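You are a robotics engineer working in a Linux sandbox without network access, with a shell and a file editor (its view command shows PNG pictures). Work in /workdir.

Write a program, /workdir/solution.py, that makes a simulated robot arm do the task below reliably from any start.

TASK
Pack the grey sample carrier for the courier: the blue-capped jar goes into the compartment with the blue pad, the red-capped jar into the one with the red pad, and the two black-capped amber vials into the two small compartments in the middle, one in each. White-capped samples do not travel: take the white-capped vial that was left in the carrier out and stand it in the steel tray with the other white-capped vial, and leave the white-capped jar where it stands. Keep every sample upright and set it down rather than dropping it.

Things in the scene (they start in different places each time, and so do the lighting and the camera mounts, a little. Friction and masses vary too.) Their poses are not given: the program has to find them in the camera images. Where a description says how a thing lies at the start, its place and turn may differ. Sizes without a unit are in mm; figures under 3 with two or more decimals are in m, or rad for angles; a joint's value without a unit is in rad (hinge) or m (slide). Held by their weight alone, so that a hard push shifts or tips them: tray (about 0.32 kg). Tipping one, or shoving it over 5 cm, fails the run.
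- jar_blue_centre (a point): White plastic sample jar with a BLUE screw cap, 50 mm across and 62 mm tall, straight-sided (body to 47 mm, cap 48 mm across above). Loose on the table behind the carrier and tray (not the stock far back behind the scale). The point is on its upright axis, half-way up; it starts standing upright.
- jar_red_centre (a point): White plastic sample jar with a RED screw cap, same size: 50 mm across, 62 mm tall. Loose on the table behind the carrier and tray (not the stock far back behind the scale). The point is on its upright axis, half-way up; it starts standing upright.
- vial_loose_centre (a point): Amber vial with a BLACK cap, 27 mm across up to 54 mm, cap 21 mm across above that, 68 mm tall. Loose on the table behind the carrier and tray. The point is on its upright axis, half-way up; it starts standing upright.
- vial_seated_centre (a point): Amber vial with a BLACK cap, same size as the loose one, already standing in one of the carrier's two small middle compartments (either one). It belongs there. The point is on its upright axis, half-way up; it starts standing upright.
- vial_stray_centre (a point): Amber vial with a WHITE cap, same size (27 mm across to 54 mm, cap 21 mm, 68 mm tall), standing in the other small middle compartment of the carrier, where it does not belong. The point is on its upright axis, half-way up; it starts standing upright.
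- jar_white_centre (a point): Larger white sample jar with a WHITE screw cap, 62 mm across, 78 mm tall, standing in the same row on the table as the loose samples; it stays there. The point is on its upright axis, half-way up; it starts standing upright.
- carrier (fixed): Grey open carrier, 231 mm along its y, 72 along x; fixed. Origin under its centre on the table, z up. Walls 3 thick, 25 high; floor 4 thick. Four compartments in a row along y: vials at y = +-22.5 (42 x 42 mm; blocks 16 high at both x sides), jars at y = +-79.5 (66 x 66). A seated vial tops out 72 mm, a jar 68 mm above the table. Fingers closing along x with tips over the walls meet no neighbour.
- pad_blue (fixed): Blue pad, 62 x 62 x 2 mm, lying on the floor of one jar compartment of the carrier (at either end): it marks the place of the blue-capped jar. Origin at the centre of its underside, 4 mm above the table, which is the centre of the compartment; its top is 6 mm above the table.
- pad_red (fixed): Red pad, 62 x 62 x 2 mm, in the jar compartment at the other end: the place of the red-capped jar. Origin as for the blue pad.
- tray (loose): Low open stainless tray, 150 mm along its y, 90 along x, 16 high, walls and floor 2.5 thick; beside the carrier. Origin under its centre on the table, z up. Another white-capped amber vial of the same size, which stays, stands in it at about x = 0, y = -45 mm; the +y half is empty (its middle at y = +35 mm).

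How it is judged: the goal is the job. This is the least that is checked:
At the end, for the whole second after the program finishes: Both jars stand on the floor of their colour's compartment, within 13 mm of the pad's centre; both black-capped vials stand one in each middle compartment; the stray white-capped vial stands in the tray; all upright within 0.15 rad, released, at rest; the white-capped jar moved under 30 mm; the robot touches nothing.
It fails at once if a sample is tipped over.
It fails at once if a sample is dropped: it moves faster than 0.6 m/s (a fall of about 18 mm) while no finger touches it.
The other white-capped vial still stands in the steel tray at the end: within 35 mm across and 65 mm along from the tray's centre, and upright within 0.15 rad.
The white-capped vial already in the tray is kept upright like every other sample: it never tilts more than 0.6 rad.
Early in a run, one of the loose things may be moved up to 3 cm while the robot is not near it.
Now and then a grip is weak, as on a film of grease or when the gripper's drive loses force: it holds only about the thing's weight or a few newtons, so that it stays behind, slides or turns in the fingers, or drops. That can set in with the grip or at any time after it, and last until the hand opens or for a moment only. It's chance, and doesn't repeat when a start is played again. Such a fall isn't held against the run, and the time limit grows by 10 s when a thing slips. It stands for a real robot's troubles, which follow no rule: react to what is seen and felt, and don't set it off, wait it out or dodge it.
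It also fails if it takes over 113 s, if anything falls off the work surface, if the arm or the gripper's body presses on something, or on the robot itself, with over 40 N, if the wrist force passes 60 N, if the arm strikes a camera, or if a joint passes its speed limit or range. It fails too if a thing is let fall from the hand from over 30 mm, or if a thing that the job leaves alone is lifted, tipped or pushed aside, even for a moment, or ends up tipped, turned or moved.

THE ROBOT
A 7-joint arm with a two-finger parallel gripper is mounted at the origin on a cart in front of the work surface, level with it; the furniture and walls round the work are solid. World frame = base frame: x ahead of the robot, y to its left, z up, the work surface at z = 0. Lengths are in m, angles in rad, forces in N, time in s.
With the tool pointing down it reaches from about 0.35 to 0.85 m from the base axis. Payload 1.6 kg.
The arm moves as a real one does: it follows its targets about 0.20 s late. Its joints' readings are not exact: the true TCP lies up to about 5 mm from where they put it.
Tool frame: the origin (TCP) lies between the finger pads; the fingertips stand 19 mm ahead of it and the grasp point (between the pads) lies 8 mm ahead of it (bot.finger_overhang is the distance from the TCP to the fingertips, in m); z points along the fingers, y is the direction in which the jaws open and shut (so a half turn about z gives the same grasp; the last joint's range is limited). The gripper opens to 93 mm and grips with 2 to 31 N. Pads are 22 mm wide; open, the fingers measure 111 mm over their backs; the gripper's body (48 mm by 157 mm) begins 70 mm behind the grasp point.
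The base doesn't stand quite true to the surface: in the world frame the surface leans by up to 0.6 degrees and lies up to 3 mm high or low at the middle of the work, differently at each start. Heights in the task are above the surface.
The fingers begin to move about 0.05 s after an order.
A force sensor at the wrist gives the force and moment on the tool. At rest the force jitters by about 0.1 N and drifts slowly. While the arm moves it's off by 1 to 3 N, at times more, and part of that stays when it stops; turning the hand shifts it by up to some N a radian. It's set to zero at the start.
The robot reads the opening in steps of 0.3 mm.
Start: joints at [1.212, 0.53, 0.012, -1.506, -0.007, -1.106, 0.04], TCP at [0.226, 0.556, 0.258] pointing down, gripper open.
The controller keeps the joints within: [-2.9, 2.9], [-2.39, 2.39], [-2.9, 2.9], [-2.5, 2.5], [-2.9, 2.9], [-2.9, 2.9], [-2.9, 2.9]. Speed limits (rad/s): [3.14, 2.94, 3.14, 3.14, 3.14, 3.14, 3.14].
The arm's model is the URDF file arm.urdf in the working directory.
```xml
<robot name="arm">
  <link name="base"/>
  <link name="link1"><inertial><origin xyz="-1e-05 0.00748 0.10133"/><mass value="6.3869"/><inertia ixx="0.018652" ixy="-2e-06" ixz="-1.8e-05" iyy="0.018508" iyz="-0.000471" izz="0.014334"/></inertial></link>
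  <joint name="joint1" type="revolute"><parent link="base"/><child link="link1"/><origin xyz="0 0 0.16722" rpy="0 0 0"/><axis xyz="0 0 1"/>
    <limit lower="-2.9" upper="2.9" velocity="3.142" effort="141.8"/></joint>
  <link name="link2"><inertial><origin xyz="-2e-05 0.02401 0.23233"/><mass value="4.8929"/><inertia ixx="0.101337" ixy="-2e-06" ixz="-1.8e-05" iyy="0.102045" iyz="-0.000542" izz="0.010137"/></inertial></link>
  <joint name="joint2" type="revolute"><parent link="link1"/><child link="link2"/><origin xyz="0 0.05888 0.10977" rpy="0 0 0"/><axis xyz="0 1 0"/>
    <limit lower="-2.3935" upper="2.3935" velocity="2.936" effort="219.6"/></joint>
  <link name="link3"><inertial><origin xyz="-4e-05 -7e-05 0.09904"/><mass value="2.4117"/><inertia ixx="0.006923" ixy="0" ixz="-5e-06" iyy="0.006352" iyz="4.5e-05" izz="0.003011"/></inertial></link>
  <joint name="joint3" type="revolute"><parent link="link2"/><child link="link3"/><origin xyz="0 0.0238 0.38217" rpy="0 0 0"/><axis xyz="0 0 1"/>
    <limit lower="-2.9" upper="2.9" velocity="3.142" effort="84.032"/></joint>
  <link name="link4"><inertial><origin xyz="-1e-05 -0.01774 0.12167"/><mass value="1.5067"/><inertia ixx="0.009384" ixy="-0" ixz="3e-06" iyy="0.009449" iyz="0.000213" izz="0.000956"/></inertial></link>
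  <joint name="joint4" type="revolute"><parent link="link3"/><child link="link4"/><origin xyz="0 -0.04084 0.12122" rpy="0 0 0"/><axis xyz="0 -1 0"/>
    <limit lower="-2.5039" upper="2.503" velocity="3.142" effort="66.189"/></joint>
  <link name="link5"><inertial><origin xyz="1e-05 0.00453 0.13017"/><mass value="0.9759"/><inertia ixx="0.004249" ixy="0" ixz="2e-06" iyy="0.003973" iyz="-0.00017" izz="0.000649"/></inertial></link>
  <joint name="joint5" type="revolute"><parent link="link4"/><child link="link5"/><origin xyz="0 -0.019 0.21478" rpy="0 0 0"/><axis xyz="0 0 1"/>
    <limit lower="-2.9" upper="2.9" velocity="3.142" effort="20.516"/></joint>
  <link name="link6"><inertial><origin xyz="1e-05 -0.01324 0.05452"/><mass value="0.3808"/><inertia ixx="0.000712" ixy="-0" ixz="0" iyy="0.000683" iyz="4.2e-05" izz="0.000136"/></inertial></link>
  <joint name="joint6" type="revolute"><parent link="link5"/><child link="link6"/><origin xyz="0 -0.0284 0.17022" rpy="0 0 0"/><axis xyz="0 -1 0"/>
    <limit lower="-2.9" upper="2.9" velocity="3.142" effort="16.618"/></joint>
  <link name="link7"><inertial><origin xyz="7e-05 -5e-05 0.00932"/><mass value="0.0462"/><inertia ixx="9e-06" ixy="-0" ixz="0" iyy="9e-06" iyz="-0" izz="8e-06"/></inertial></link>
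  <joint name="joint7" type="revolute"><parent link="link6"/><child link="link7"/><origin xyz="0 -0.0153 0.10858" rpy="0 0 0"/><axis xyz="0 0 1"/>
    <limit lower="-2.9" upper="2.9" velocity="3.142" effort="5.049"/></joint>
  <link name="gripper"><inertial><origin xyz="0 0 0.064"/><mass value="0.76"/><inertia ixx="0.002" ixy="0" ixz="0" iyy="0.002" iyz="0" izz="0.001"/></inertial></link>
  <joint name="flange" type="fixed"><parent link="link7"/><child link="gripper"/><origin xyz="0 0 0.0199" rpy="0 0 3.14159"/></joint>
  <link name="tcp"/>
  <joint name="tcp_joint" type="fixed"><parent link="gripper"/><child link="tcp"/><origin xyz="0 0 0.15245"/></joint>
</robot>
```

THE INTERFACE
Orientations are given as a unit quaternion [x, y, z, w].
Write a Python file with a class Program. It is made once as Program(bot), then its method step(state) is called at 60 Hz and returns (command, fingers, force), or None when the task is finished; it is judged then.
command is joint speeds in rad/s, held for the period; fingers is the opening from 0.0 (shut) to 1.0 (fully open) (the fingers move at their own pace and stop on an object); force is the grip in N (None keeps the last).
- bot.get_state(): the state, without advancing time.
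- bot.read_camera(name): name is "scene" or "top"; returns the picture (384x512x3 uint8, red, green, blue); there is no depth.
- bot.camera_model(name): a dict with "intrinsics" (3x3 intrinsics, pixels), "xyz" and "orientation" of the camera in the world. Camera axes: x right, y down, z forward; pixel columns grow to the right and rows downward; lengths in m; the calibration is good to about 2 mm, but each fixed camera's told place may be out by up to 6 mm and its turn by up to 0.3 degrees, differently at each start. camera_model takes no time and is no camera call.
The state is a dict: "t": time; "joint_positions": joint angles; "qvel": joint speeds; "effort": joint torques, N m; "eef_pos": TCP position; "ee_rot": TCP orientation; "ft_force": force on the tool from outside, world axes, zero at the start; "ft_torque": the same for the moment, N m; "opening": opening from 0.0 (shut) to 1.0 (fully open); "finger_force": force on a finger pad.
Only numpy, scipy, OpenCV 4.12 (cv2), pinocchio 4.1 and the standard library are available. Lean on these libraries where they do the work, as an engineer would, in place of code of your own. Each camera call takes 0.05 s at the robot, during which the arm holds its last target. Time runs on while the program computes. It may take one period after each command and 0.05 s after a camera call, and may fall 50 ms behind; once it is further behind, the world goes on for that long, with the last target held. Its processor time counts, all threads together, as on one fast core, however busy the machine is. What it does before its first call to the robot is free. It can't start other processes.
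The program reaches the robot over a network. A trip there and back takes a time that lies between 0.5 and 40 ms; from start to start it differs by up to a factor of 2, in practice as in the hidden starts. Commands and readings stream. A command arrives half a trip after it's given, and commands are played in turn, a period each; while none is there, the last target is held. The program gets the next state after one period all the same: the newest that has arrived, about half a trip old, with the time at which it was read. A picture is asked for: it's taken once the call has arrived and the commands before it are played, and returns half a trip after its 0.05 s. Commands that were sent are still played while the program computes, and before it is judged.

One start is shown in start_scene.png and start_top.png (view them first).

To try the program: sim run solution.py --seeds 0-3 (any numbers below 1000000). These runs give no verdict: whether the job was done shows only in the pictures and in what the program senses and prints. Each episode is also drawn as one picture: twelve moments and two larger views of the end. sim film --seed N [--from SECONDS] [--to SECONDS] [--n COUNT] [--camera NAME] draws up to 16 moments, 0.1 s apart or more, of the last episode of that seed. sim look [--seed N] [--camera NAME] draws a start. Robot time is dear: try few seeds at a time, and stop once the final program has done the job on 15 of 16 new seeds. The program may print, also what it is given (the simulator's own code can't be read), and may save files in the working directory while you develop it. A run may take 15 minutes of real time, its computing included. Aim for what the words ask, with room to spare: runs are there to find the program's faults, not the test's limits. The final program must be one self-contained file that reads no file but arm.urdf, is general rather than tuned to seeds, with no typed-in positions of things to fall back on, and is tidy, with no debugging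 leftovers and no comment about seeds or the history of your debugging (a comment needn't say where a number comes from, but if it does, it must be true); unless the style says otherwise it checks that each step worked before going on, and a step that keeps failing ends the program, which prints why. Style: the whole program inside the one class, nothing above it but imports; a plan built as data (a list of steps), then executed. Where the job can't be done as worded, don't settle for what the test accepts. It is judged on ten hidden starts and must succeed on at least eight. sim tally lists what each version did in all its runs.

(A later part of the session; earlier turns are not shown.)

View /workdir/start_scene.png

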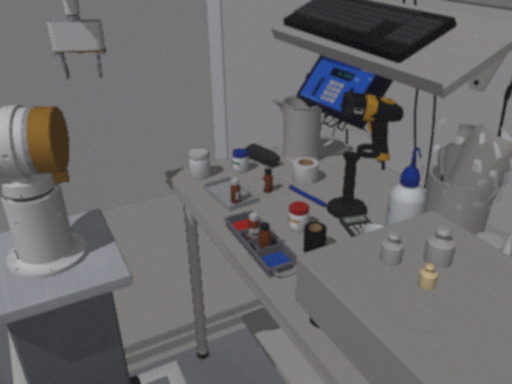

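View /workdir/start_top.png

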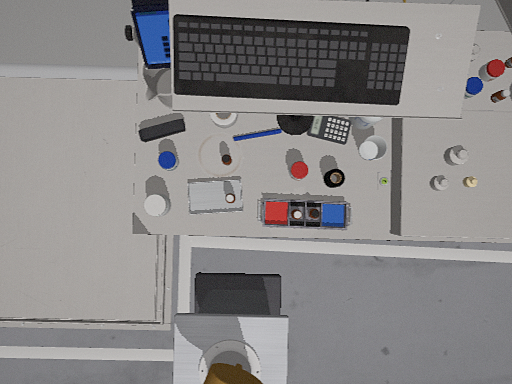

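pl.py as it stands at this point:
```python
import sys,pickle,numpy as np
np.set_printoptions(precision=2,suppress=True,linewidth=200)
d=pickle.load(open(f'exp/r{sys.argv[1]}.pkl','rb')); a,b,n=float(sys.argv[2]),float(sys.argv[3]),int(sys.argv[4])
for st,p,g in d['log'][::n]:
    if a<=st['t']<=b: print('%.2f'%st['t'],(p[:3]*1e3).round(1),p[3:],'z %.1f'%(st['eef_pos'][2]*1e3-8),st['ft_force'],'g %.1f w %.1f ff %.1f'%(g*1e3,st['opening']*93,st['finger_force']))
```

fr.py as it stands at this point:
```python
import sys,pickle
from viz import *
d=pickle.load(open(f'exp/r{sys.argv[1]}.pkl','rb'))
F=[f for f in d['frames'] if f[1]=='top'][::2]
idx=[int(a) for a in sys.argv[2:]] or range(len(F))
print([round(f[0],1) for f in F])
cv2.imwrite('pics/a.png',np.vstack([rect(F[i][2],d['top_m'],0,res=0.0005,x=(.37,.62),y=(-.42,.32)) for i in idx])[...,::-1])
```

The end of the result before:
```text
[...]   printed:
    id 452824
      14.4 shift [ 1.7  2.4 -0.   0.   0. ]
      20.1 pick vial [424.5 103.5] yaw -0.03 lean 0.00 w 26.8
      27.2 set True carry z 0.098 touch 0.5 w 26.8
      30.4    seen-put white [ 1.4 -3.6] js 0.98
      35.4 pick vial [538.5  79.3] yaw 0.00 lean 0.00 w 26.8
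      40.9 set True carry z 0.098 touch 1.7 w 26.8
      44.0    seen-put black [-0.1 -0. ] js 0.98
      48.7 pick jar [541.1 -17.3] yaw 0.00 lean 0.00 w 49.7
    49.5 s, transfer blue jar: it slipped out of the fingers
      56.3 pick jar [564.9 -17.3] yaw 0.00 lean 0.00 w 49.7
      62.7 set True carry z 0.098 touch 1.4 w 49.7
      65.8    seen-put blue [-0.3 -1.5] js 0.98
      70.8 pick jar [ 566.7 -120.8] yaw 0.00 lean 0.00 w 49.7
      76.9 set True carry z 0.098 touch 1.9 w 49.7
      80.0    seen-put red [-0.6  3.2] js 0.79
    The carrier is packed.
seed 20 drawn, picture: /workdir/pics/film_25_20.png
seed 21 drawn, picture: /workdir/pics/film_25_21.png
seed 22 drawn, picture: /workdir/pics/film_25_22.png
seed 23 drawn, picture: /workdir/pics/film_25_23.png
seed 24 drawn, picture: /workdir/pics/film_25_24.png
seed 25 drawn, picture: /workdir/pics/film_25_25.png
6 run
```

```bash
cd /workdir; python3 pl.py 468461 25 27.2 5; echo; python3 pl.py 450358 20.3 27.2 12; echo; python3 pl.py 452824 47.9 50.3 3; python3 fr.py 458587 1 -1; sim film --seed 25 --from 48.5 --to 50.0 --n 16
```

View /workdir/pics/a.png

```text
25.02 [433.6  80.2  48. ] [0.08 0.  ] z 50.1 [-0.12 -0.76  0.22] g 0.0 w 26.8 ff 9.0
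25.11 [433.6  80.2  47.3] [0.08 0.  ] z 49.4 [-0.19 -0.55 -0.2 ] g 0.0 w 26.8 ff 9.0
25.19 [433.6  80.2  46.6] [0.08 0.  ] z 48.7 [-0.22 -0.73 -0.34] g 0.0 w 26.8 ff 9.0
25.27 [433.6  80.2  46. ] [0.08 0.  ] z 48.0 [ 0.08 -1.    0.11] g 0.0 w 26.8 ff 9.0
25.36 [433.6  80.2  45.3] [0.08 0.  ] z 47.4 [ 0.36 -0.41  0.17] g 0.0 w 26.8 ff 9.0
25.44 [433.6  80.2  44.6] [0.08 0.  ] z 46.7 [ 0.16 -0.03 -0.08] g 0.0 w 26.8 ff 9.0
25.52 [433.6  80.2  44. ] [0.08 0.  ] z 46.0 [ 0.34 -0.37  0.01] g 0.0 w 26.8 ff 9.0
25.61 [433.6  80.2  43.3] [0.08 0.  ] z 45.4 [ 0.33 -0.52  0.11] g 0.0 w 26.8 ff 9.0
25.69 [433.6  80.2  42.6] [0.08 0.  ] z 44.7 [ 0.22 -0.7  -0.11] g 0.0 w 26.8 ff 9.0
25.77 [433.6  80.2  42. ] [0.08 0.  ] z 44.1 [ 0.44 -0.13  0.98] g 0.0 w 26.8 ff 9.0
25.86 [433.6  80.2  41.3] [0.08 0.  ] z 43.4 [ 0.54 -0.29  1.3 ] g 0.0 w 26.8 ff 9.0
25.94 [433.6  80.2  40.6] [0.08 0.  ] z 42.8 [ 0.39 -0.79  1.06] g 0.0 w 26.8 ff 9.0
26.02 [433.6  80.2  40. ] [0.08 0.  ] z 42.1 [ 0.18 -0.66  0.75] g 0.0 w 26.8 ff 9.0
26.11 [433.6  80.2  39.3] [0.08 0.  ] z 41.4 [ 0.11 -0.04  0.86] g 0.0 w 26.8 ff 9.0
26.19 [433.6  80.2  38.6] [0.08 0.  ] z 40.7 [ 0.43 -0.55  1.43] g 0.0 w 26.8 ff 9.0
26.27 [433.6  80.2  38. ] [0.08 0.  ] z 40.0 [ 0.53 -0.68  1.06] g 0.0 w 26.8 ff 9.0
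26.36 [433.6  80.2  37.3] [0.08 0.  ] z 39.4 [ 0.52 -0.45  0.9 ] g 0.0 w 26.8 ff 9.0
26.44 [433.6  80.2  36.6] [0.08 0.  ] z 38.7 [ 0.57 -1.11  0.83] g 0.0 w 26.8 ff 9.0
26.52 [433.6  80.2  36. ] [0.08 0.  ] z 38.0 [ 0.64 -0.45  0.98] g 0.0 w 26.8 ff 9.0
26.61 [433.6  80.2  35.3] [0.08 0.  ] z 37.4 [ 0.55 -0.56  1.09] g 0.0 w 26.8 ff 9.0
26.69 [433.6  80.2  34.6] [0.08 0.  ] z 36.7 [ 0.5  -0.55  1.28] g 0.0 w 26.8 ff 9.0
26.77 [433.6  80.2  35.4] [0.08 0.  ] z 36.3 [ 0.4   0.25 13.59] g 0.0 w 26.8 ff 9.0
26.86 [433.6  80.2  35.4] [0.08 0.  ] z 36.2 [-0.75  0.57 16.39] g 0.0 w 26.8 ff 9.0
26.94 [433.6  80.2  35.4] [0.08 0.  ] z 36.2 [-0.96  0.5  16.42] g 0.0 w 26.8 ff 9.0
27.02 [433.6  80.2  35.4] [0.08 0.  ] z 36.2 [-0.96  0.48 16.48] g 0.0 w 26.8 ff 9.0
27.11 [433.6  80.2  35.4] [0.08 0.  ] z 36.2 [-0.92  0.53 16.46] g 27.4 w 26.8 ff 9.0
27.19 [433.6  80.2  35.4] [0.08 0.  ] z 36.2 [-0.91  0.49 16.42] g 30.6 w 26.8 ff 9.0

20.41 [ 448. -199.   46.] [0.01 0.  ] z 46.2 [-0.16 -0.67  0.48] g 0.0 w 26.8 ff 3.8
20.61 [ 448.  -199.    48.8] [0.01 0.  ] z 46.0 [ 0.11 -0.5   0.05] g 0.0 w 26.8 ff 1.9
20.81 [ 448.  -199.    65.7] [0.01 0.  ] z 47.9 [-0.05 -0.94 -0.66] g 0.0 w 26.8 ff 1.9
21.01 [ 448.  -199.    86.6] [0.01 0.  ] z 63.7 [ 0.15 -0.71 -0.34] g 0.0 w 26.5 ff 9.0
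21.21 [ 448.  -199.    97.9] [0.01 0.  ] z 84.6 [-0.72 -1.18 -0.22] g 0.0 w 26.5 ff 9.0
21.41 [ 448.3 -198.2   98. ] [0.01 0.  ] z 96.3 [-0.59 -0.77 -0.43] g 0.0 w 26.5 ff 9.0
21.61 [ 451.9 -189.8   98. ] [0.01 0.  ] z 97.3 [-0.29 -0.69 -0.37] g 0.0 w 26.5 ff 9.0
21.81 [ 461.  -174.8   98. ] [0.01 0.  ] z 97.6 [ 0.12 -0.16 -0.07] g 0.0 w 26.5 ff 9.0
22.01 [ 477.3 -156.2   98. ] [0.01 0.  ] z 98.7 [-0.97 -0.39  0.21] g 0.0 w 26.5 ff 9.0
22.21 [ 495.7 -132.3   98. ] [0.01 0.  ] z 98.4 [-0.78 -0.66 -0.32] g 0.0 w 26.5 ff 9.0
22.41 [500.9 -98.9  98. ] [0.01 0.  ] z 97.9 [ 0.51 -0.08 -0.37] g 0.0 w 26.5 ff 9.0
22.61 [490.6 -63.7  98. ] [0.01 0.  ] z 97.6 [ 0.62 -1.02 -0.83] g 0.0 w 26.5 ff 9.0
22.81 [486.9 -26.2  98. ] [0.01 0.  ] z 97.6 [-0.48 -0.55 -1.12] g 0.0 w 26.5 ff 9.0
23.01 [486.6  11.   98. ] [0.01 0.  ] z 98.2 [-1.03  0.18  1.06] g 0.0 w 26.5 ff 9.0
23.21 [478.8  45.1  98. ] [0.01 0.  ] z 97.9 [ 0.11 -0.01  0.24] g 0.0 w 26.5 ff 9.0
23.41 [465.4  73.9  98. ] [0.01 0.  ] z 97.6 [-0.26 -1.1  -0.54] g 0.0 w 26.5 ff 9.0
23.61 [452.2  97.1  98. ] [0.01 0.  ] z 97.9 [-0.19 -0.64 -0.59] g 0.0 w 26.5 ff 9.0
23.81 [440.2 113.3  98. ] [0.01 0.  ] z 97.9 [-0.25 -0.13 -0.63] g 0.0 w 26.5 ff 9.0
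24.01 [432.9 123.   98. ] [0.01 0.  ] z 98.2 [ 0.14 -0.45 -0.77] g 0.0 w 26.5 ff 9.0
24.21 [431.2 125.4  98. ] [0. 0.] z 98.2 [-0.26 -0.56 -0.79] g 0.0 w 26.5 ff 9.0
24.41 [431.2 125.4  98. ] [-0.06  0.  ] z 98.1 [-0.17 -0.46 -0.03] g 0.0 w 26.5 ff 9.0
24.61 [431.2 125.4  93.4] [-0.07  0.  ] z 98.0 [-0.16 -0.31 -0.06] g 0.0 w 26.5 ff 9.0
24.81 [431.2 125.4  81.6] [-0.07  0.  ] z 94.5 [-0.29 -0.47 -0.04] g 0.0 w 26.5 ff 9.0
25.01 [431.2 125.4  81.5] [-0.07  0.  ] z 83.2 [-0.62 -0.48 -0.35] g 0.0 w 26.5 ff 9.0
25.21 [431.2 125.4  79. ] [-0.07  0.  ] z 81.6 [-0.19 -0.33 -0.22] g 0.0 w 26.5 ff 9.0
25.41 [431.2 125.4  74. ] [-0.07  0.  ] z 80.1 [ 0.03 -0.49 -0.69] g 0.0 w 26.5 ff 9.0
25.61 [431.2 125.4  69. ] [-0.07  0.  ] z 74.7 [-0.39 -0.13 -0.5 ] g 0.0 w 26.5 ff 9.0
25.81 [431.2 125.4  64. ] [-0.07  0.  ] z 69.7 [-0.23 -0.29  0.2 ] g 0.0 w 26.5 ff 9.0
26.01 [431.2 125.4  59. ] [-0.07  0.  ] z 64.8 [-0.24 -0.1  -0.1 ] g 0.0 w 26.5 ff 9.0
26.21 [431.2 125.4  54. ] [-0.07  0.  ] z 59.8 [-0.76 -0.54 -0.16] g 0.0 w 26.5 ff 9.0
26.41 [431.2 125.4  51.8] [-0.07  0.  ] z 54.9 [-0.09 -0.71 -0.54] g 0.0 w 26.5 ff 9.0
26.61 [431.2 125.4  50.2] [-0.07  0.  ] z 52.3 [-0.47  0.16 -0.29] g 0.0 w 26.5 ff 9.0
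26.81 [431.2 125.4  50.2] [-0.07  0.  ] z 51.1 [-1.28  0.45 15.36] g 0.0 w 26.5 ff 9.0
27.01 [431.2 125.4  50.2] [-0.07  0.  ] z 51.1 [-2.    0.02 15.92] g 0.0 w 26.5 ff 9.0

47.92 [541.1 -17.3  42. ] [0. 0.] z 42.4 [-0.06  0.16  0.19] g 63.9 w 69.9 ff 0.0
47.97 [541.1 -17.3  42. ] [0. 0.] z 42.4 [-0.11  0.08  0.1 ] g 60.9 w 68.9 ff 0.0
48.02 [541.1 -17.3  42. ] [0. 0.] z 42.4 [-0.09  0.11  0.22] g 58.0 w 66.4 ff 0.0
48.07 [541.1 -17.3  42. ] [0. 0.] z 42.4 [-0.09  0.02  0.17] g 55.0 w 63.6 ff 0.0
48.12 [541.1 -17.3  42. ] [0. 0.] z 42.4 [0.04 0.17 0.25] g 52.0 w 60.8 ff 0.0
48.17 [541.1 -17.3  42. ] [0. 0.] z 42.4 [0.09 0.07 0.39] g 49.0 w 57.8 ff 0.0
48.22 [541.1 -17.3  42. ] [0. 0.] z 42.4 [-0.07  0.37  0.18] g 46.0 w 54.8 ff 0.0
48.27 [541.1 -17.3  42. ] [0. 0.] z 42.3 [-0.13  0.29  0.19] g 43.0 w 51.7 ff 0.0
48.32 [541.1 -17.3  42. ] [0. 0.] z 42.3 [-0.05  0.5   1.13] g 42.0 w 49.7 ff 9.0
48.37 [541.1 -17.3  42. ] [0. 0.] z 42.3 [-0.07  0.6   1.58] g 42.0 w 49.7 ff 9.0
48.42 [541.1 -17.3  42. ] [0. 0.] z 42.3 [-0.    0.56  1.67] g 42.0 w 49.7 ff 9.0
48.47 [541.1 -17.3  42. ] [0. 0.] z 42.3 [0.05 0.31 0.87] g 42.0 w 49.7 ff 6.7
48.52 [541.1 -17.3  42. ] [0. 0.] z 42.2 [0.16 0.28 0.5 ] g 42.0 w 49.7 ff 3.5
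48.57 [541.1 -17.3  42. ] [0. 0.] z 42.2 [0.08 0.18 0.72] g 0.0 w 49.7 ff 3.3
48.62 [541.1 -17.3  42. ] [0. 0.] z 42.1 [0.1  0.16 0.66] g 0.0 w 49.7 ff 3.2
48.67 [541.1 -17.3  42. ] [0. 0.] z 42.1 [0.17 0.25 0.74] g 0.0 w 49.7 ff 3.2
48.72 [541.1 -17.3  42.3] [0. 0.] z 42.1 [0.2  0.23 0.77] g 0.0 w 49.7 ff 3.2
48.77 [541.1 -17.3  43.9] [0. 0.] z 42.1 [0.16 0.16 0.77] g 0.0 w 49.7 ff 3.2
48.82 [541.1 -17.3  46.7] [0. 0.] z 42.1 [0.12 0.18 0.79] g 0.0 w 49.7 ff 3.2
48.87 [541.1 -17.3  50.4] [0. 0.] z 42.1 [0.1  0.26 0.81] g 0.0 w 49.7 ff 3.2
48.92 [541.1 -17.3  54.9] [0. 0.] z 42.2 [0.06 0.41 0.3 ] g 0.0 w 49.7 ff 3.2
48.97 [541.1 -17.3  59.9] [0. 0.] z 42.9 [ 0.22  0.55 -0.27] g 0.0 w 49.7 ff 3.2
49.02 [541.1 -17.3  65.4] [0. 0.] z 44.5 [-0.14  0.41 -0.21] g 0.0 w 49.7 ff 3.2
49.07 [541.1 -17.3  70.9] [0. 0.] z 47.4 [-0.59 -0.39  0.6 ] g 0.0 w 49.7 ff 3.2
49.12 [541.1 -17.3  76.5] [0. 0.] z 51.3 [-0.06 -0.5  -0.09] g 0.0 w 49.7 ff 3.2
49.17 [541.1 -17.3  81.8] [0. 0.] z 56.1 [ 0.62 -0.34 -0.52] g 0.0 w 48.2 ff 2.9
49.22 [541.1 -17.3  86.7] [0. 0.] z 61.5 [-0.13 -0.03  0.71] g 0.0 w 48.2 ff 3.2
49.27 [541.1 -17.3  90.9] [0. 0.] z 67.1 [ 0.54 -0.41  0.54] g 0.0 w 48.0 ff 3.2
49.32 [541.1 -17.3  94.4] [0. 0.] z 72.7 [-0.27 -0.51  0.25] g 0.0 w 28.3 ff 0.2
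49.37 [541.1 -17.3  96.8] [0. 0.] z 78.0 [ 0.61 -0.42  0.24] g 0.0 w 9.8 ff 0.0
49.42 [541.1 -17.3  97.9] [0. 0.] z 83.1 [-0.29 -0.38  0.26] g 0.0 w 3.5 ff 0.0
49.47 [541.1 -17.3  98. ] [0. 0.] z 87.6 [0.15 0.25 0.51] g 0.0 w 1.3 ff 0.0
49.52 [541.1 -17.3  98. ] [0. 0.] z 91.3 [-0.2   1.06  0.28] g 0.0 w 0.5 ff 0.0
49.57 [541.1 -17.3  98.4] [0. 0.] z 94.1 [0.12 0.17 0.15] g 0.0 w 0.5 ff 0.0
49.62 [541.1 -17.3 100.1] [0. 0.] z 95.9 [ 0.02 -0.11  1.16] g 0.0 w 0.5 ff 0.0
49.67 [541.1 -17.3 102.6] [0. 0.] z 96.9 [-0.01  0.12  0.39] g 0.0 w 0.5 ff 0.0
49.72 [541.1 -17.3 105.4] [0. 0.] z 97.3 [-0.34  0.21  0.11] g 0.0 w 0.5 ff 0.0
49.77 [541.1 -17.3 107.9] [0. 0.] z 97.8 [0.1  0.35 0.31] g 0.0 w 0.5 ff 0.0
49.82 [541.1 -17.3 109.6] [0. 0.] z 98.8 [ 0.31  0.37 -0.28] g 0.0 w 0.5 ff 0.0
49.87 [541.  -17.3 110. ] [-0.  0.] z 100.5 [ 0.18 -0.12  0.13] g 0.0 w 0.5 ff 0.0
49.92 [539.6 -17.2 110. ] [-0.01  0.  ] z 102.8 [ 0.11  0.25 -0.12] g 0.0 w 0.5 ff 0.0
49.97 [536.8 -17.1 110. ] [-0.03  0.  ] z 105.3 [0.27 0.25 0.18] g 0.0 w 0.5 ff 0.0
50.02 [532.6 -17.  110. ] [-0.07  0.  ] z 107.5 [-0.02  0.06  0.47] g 0.0 w 0.5 ff 0.0
50.07 [527.2 -16.8 110. ] [-0.11  0.  ] z 109.1 [-0.14 -0.35 -0.53] g 0.0 w 0.5 ff 0.0
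50.12 [520.7 -16.6 110. ] [-0.17  0.  ] z 110.0 [ 0.36 -0.32  0.3 ] g 0.0 w 0.5 ff 0.0
50.17 [513.2 -16.4 110. ] [-0.23  0.  ] z 110.2 [0.51 0.15 0.62] g 0.0 w 0.5 ff 0.0
50.22 [504.8 -16.1 110. ] [-0.3  0. ] z 110.1 [0.64 0.45 0.79] g 0.0 w 0.5 ff 0.0
50.27 [495.7 -15.8 110. ] [-0.37  0.  ] z 109.9 [0.52 0.29 0.37] g 0.0 w 0.5 ff 0.0
[0.1, 13.8, 30.1, 44.4, 61.6, 77.2, 78.3, 79.2, 80.2]
picture: /workdir/pics/part_0_25.png
```

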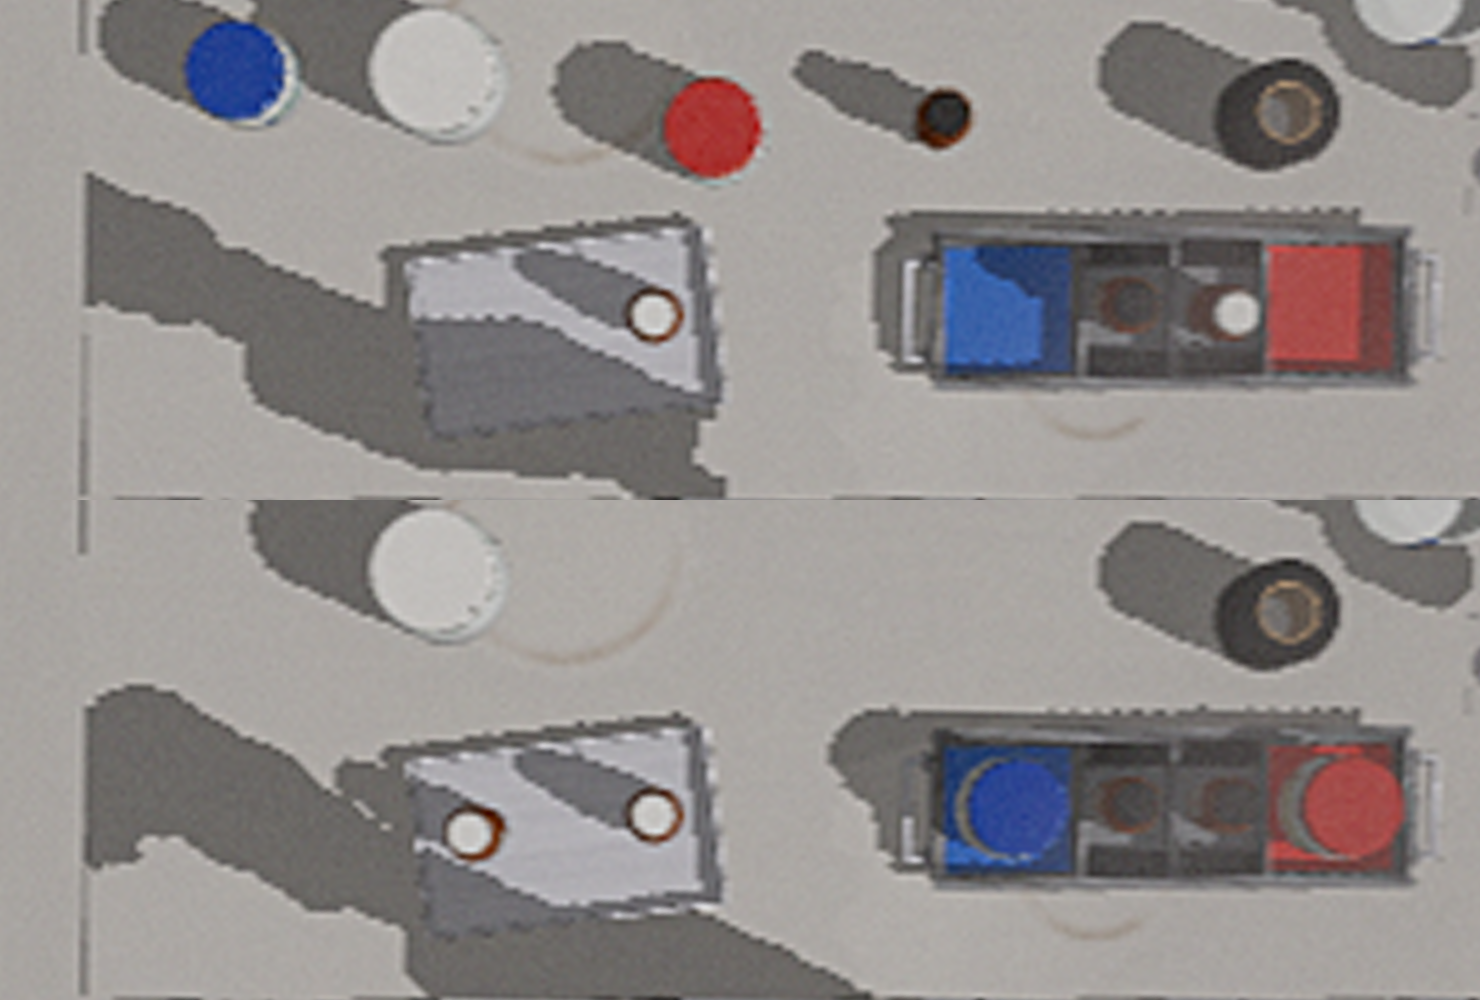

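View /workdir/pics/part_0_25.png

```bash
cd /workdir; python3 fr.py 452824 3 4;  python3 pl.py 452824 54.8 56.4 3
```

View /workdir/pics/a.png

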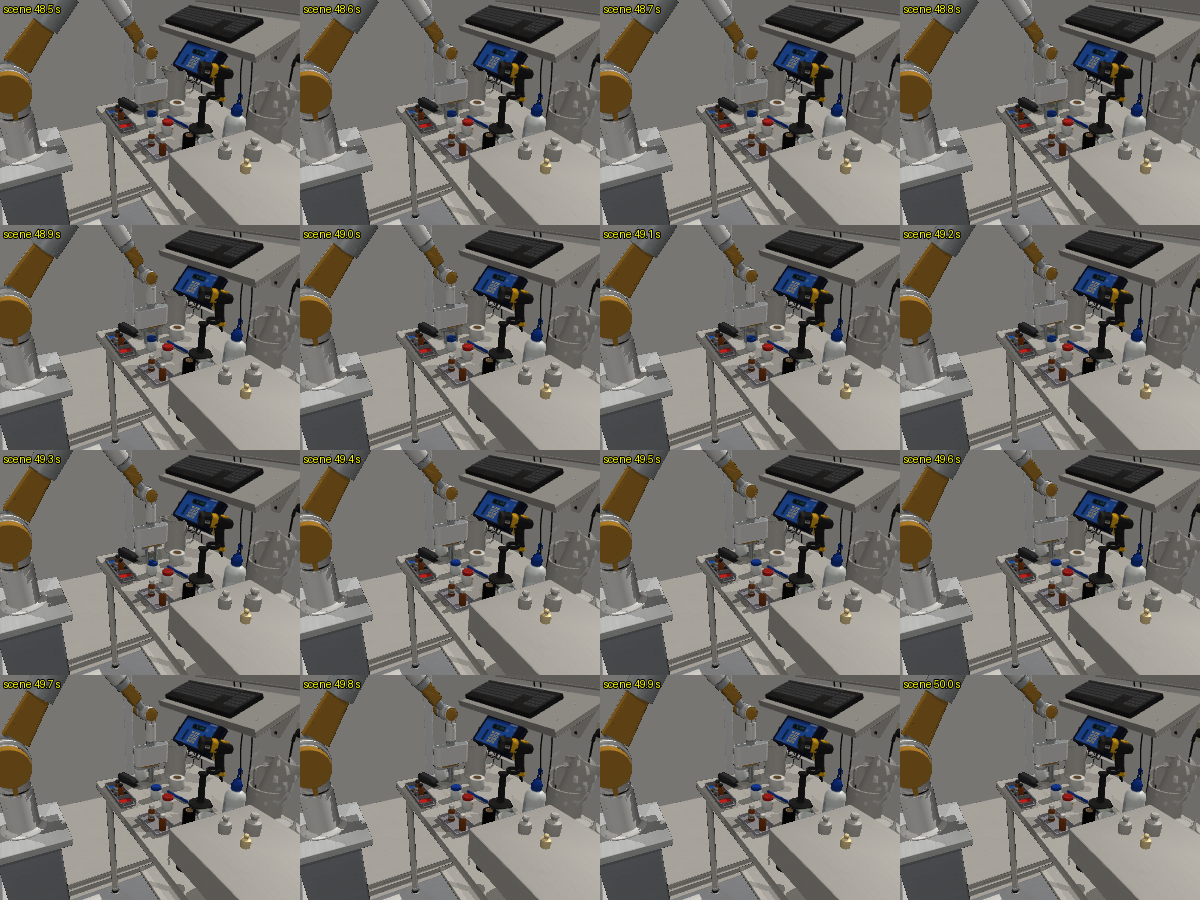

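```text
[0.1, 15.3, 30.4, 44.0, 51.6, 65.8, 80.0]
54.80 [564.9 -17.3  51.3] [0. 0.] z 61.2 [-0.76 -0.07  0.54] g 70.0 w 69.9 ff 0.0
54.85 [564.9 -17.3  49.3] [0. 0.] z 59.2 [-0.05  0.12  0.46] g 70.0 w 69.9 ff 0.0
54.90 [564.9 -17.3  47.3] [0. 0.] z 57.2 [-0.24  0.14  0.55] g 70.0 w 69.9 ff 0.0
54.95 [564.9 -17.3  45.3] [0. 0.] z 55.2 [-0.   -0.32  0.82] g 70.0 w 69.9 ff 0.0
55.00 [564.9 -17.3  43.3] [0. 0.] z 53.2 [ 0.06 -0.42  0.32] g 70.0 w 69.9 ff 0.0
55.05 [564.9 -17.3  42. ] [0. 0.] z 51.2 [-0.   -0.35  0.58] g 70.0 w 69.9 ff 0.0
55.10 [564.9 -17.3  42. ] [0. 0.] z 49.2 [-0.18 -0.02  0.73] g 70.0 w 69.9 ff 0.0
55.15 [564.9 -17.3  42. ] [0. 0.] z 47.2 [0.23 0.13 0.34] g 70.0 w 69.9 ff 0.0
55.20 [564.9 -17.3  42. ] [0. 0.] z 45.3 [0.43 0.18 0.32] g 70.0 w 69.9 ff 0.0
55.25 [564.9 -17.3  42. ] [0. 0.] z 43.8 [-0.18  0.46  0.12] g 70.0 w 69.9 ff 0.0
55.30 [564.9 -17.3  42. ] [0. 0.] z 42.9 [-0.    0.18 -0.06] g 70.0 w 69.9 ff 0.0
55.35 [564.9 -17.3  42. ] [0. 0.] z 42.5 [-0.56  0.29  0.36] g 70.0 w 69.9 ff 0.0
55.40 [564.9 -17.3  42. ] [0. 0.] z 42.4 [-0.21  0.21  0.41] g 70.0 w 69.9 ff 0.0
55.45 [564.9 -17.3  42. ] [0. 0.] z 42.4 [-0.21  0.23  0.38] g 68.9 w 69.9 ff 0.0
55.50 [564.9 -17.3  42. ] [0. 0.] z 42.4 [-0.37  0.14  0.46] g 65.9 w 69.9 ff 0.0
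55.55 [564.9 -17.3  42. ] [0. 0.] z 42.4 [-0.4   0.31  0.56] g 62.9 w 69.9 ff 0.0
55.60 [564.9 -17.3  42. ] [0. 0.] z 42.4 [-0.48  0.36  0.58] g 59.9 w 68.1 ff 0.0
55.65 [564.9 -17.3  42. ] [0. 0.] z 42.4 [-0.44  0.36  0.55] g 57.0 w 65.6 ff 0.0
55.70 [564.9 -17.3  42. ] [0. 0.] z 42.4 [-0.43  0.33  0.64] g 54.0 w 62.6 ff 0.0
55.75 [564.9 -17.3  42. ] [0. 0.] z 42.4 [-0.35  0.34  0.6 ] g 51.0 w 59.8 ff 0.0
55.80 [564.9 -17.3  42. ] [0. 0.] z 42.4 [-0.32  0.45  0.58] g 48.0 w 56.8 ff 0.0
55.85 [564.9 -17.3  42. ] [0. 0.] z 42.4 [-0.27  0.48  0.72] g 45.0 w 53.8 ff 0.0
55.90 [564.9 -17.3  42. ] [0. 0.] z 42.3 [-0.27  0.53  0.71] g 42.0 w 50.7 ff 0.0
55.95 [564.9 -17.3  42. ] [0. 0.] z 42.3 [-0.47  0.72  2.19] g 42.0 w 49.7 ff 9.0
56.00 [564.9 -17.3  42. ] [0. 0.] z 42.3 [-0.33  0.68  2.18] g 42.0 w 49.7 ff 9.0
56.05 [564.9 -17.3  42. ] [0. 0.] z 42.3 [-0.51  0.73  2.2 ] g 42.0 w 49.7 ff 9.0
56.10 [564.9 -17.3  42. ] [0. 0.] z 42.3 [-0.31  0.75  2.12] g 42.0 w 49.7 ff 9.0
56.15 [564.9 -17.3  42. ] [0. 0.] z 42.3 [-0.44  0.71  2.72] g 42.0 w 49.7 ff 9.0
56.20 [564.9 -17.3  42. ] [0. 0.] z 42.3 [-0.52  0.72  3.15] g 0.0 w 49.7 ff 9.0
56.25 [564.9 -17.3  42. ] [0. 0.] z 42.3 [-0.51  0.63  3.26] g 0.0 w 49.7 ff 9.0
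56.30 [564.9 -17.3  42. ] [0. 0.] z 42.3 [-0.54  0.74  3.57] g 0.0 w 49.7 ff 9.0
56.35 [564.9 -17.3  42.7] [0. 0.] z 42.3 [-0.5   0.69  3.89] g 0.0 w 49.7 ff 9.0
56.40 [564.9 -17.3  44.7] [0. 0.] z 42.3 [-0.62  0.73  4.06] g 0.0 w 49.7 ff 9.0
```

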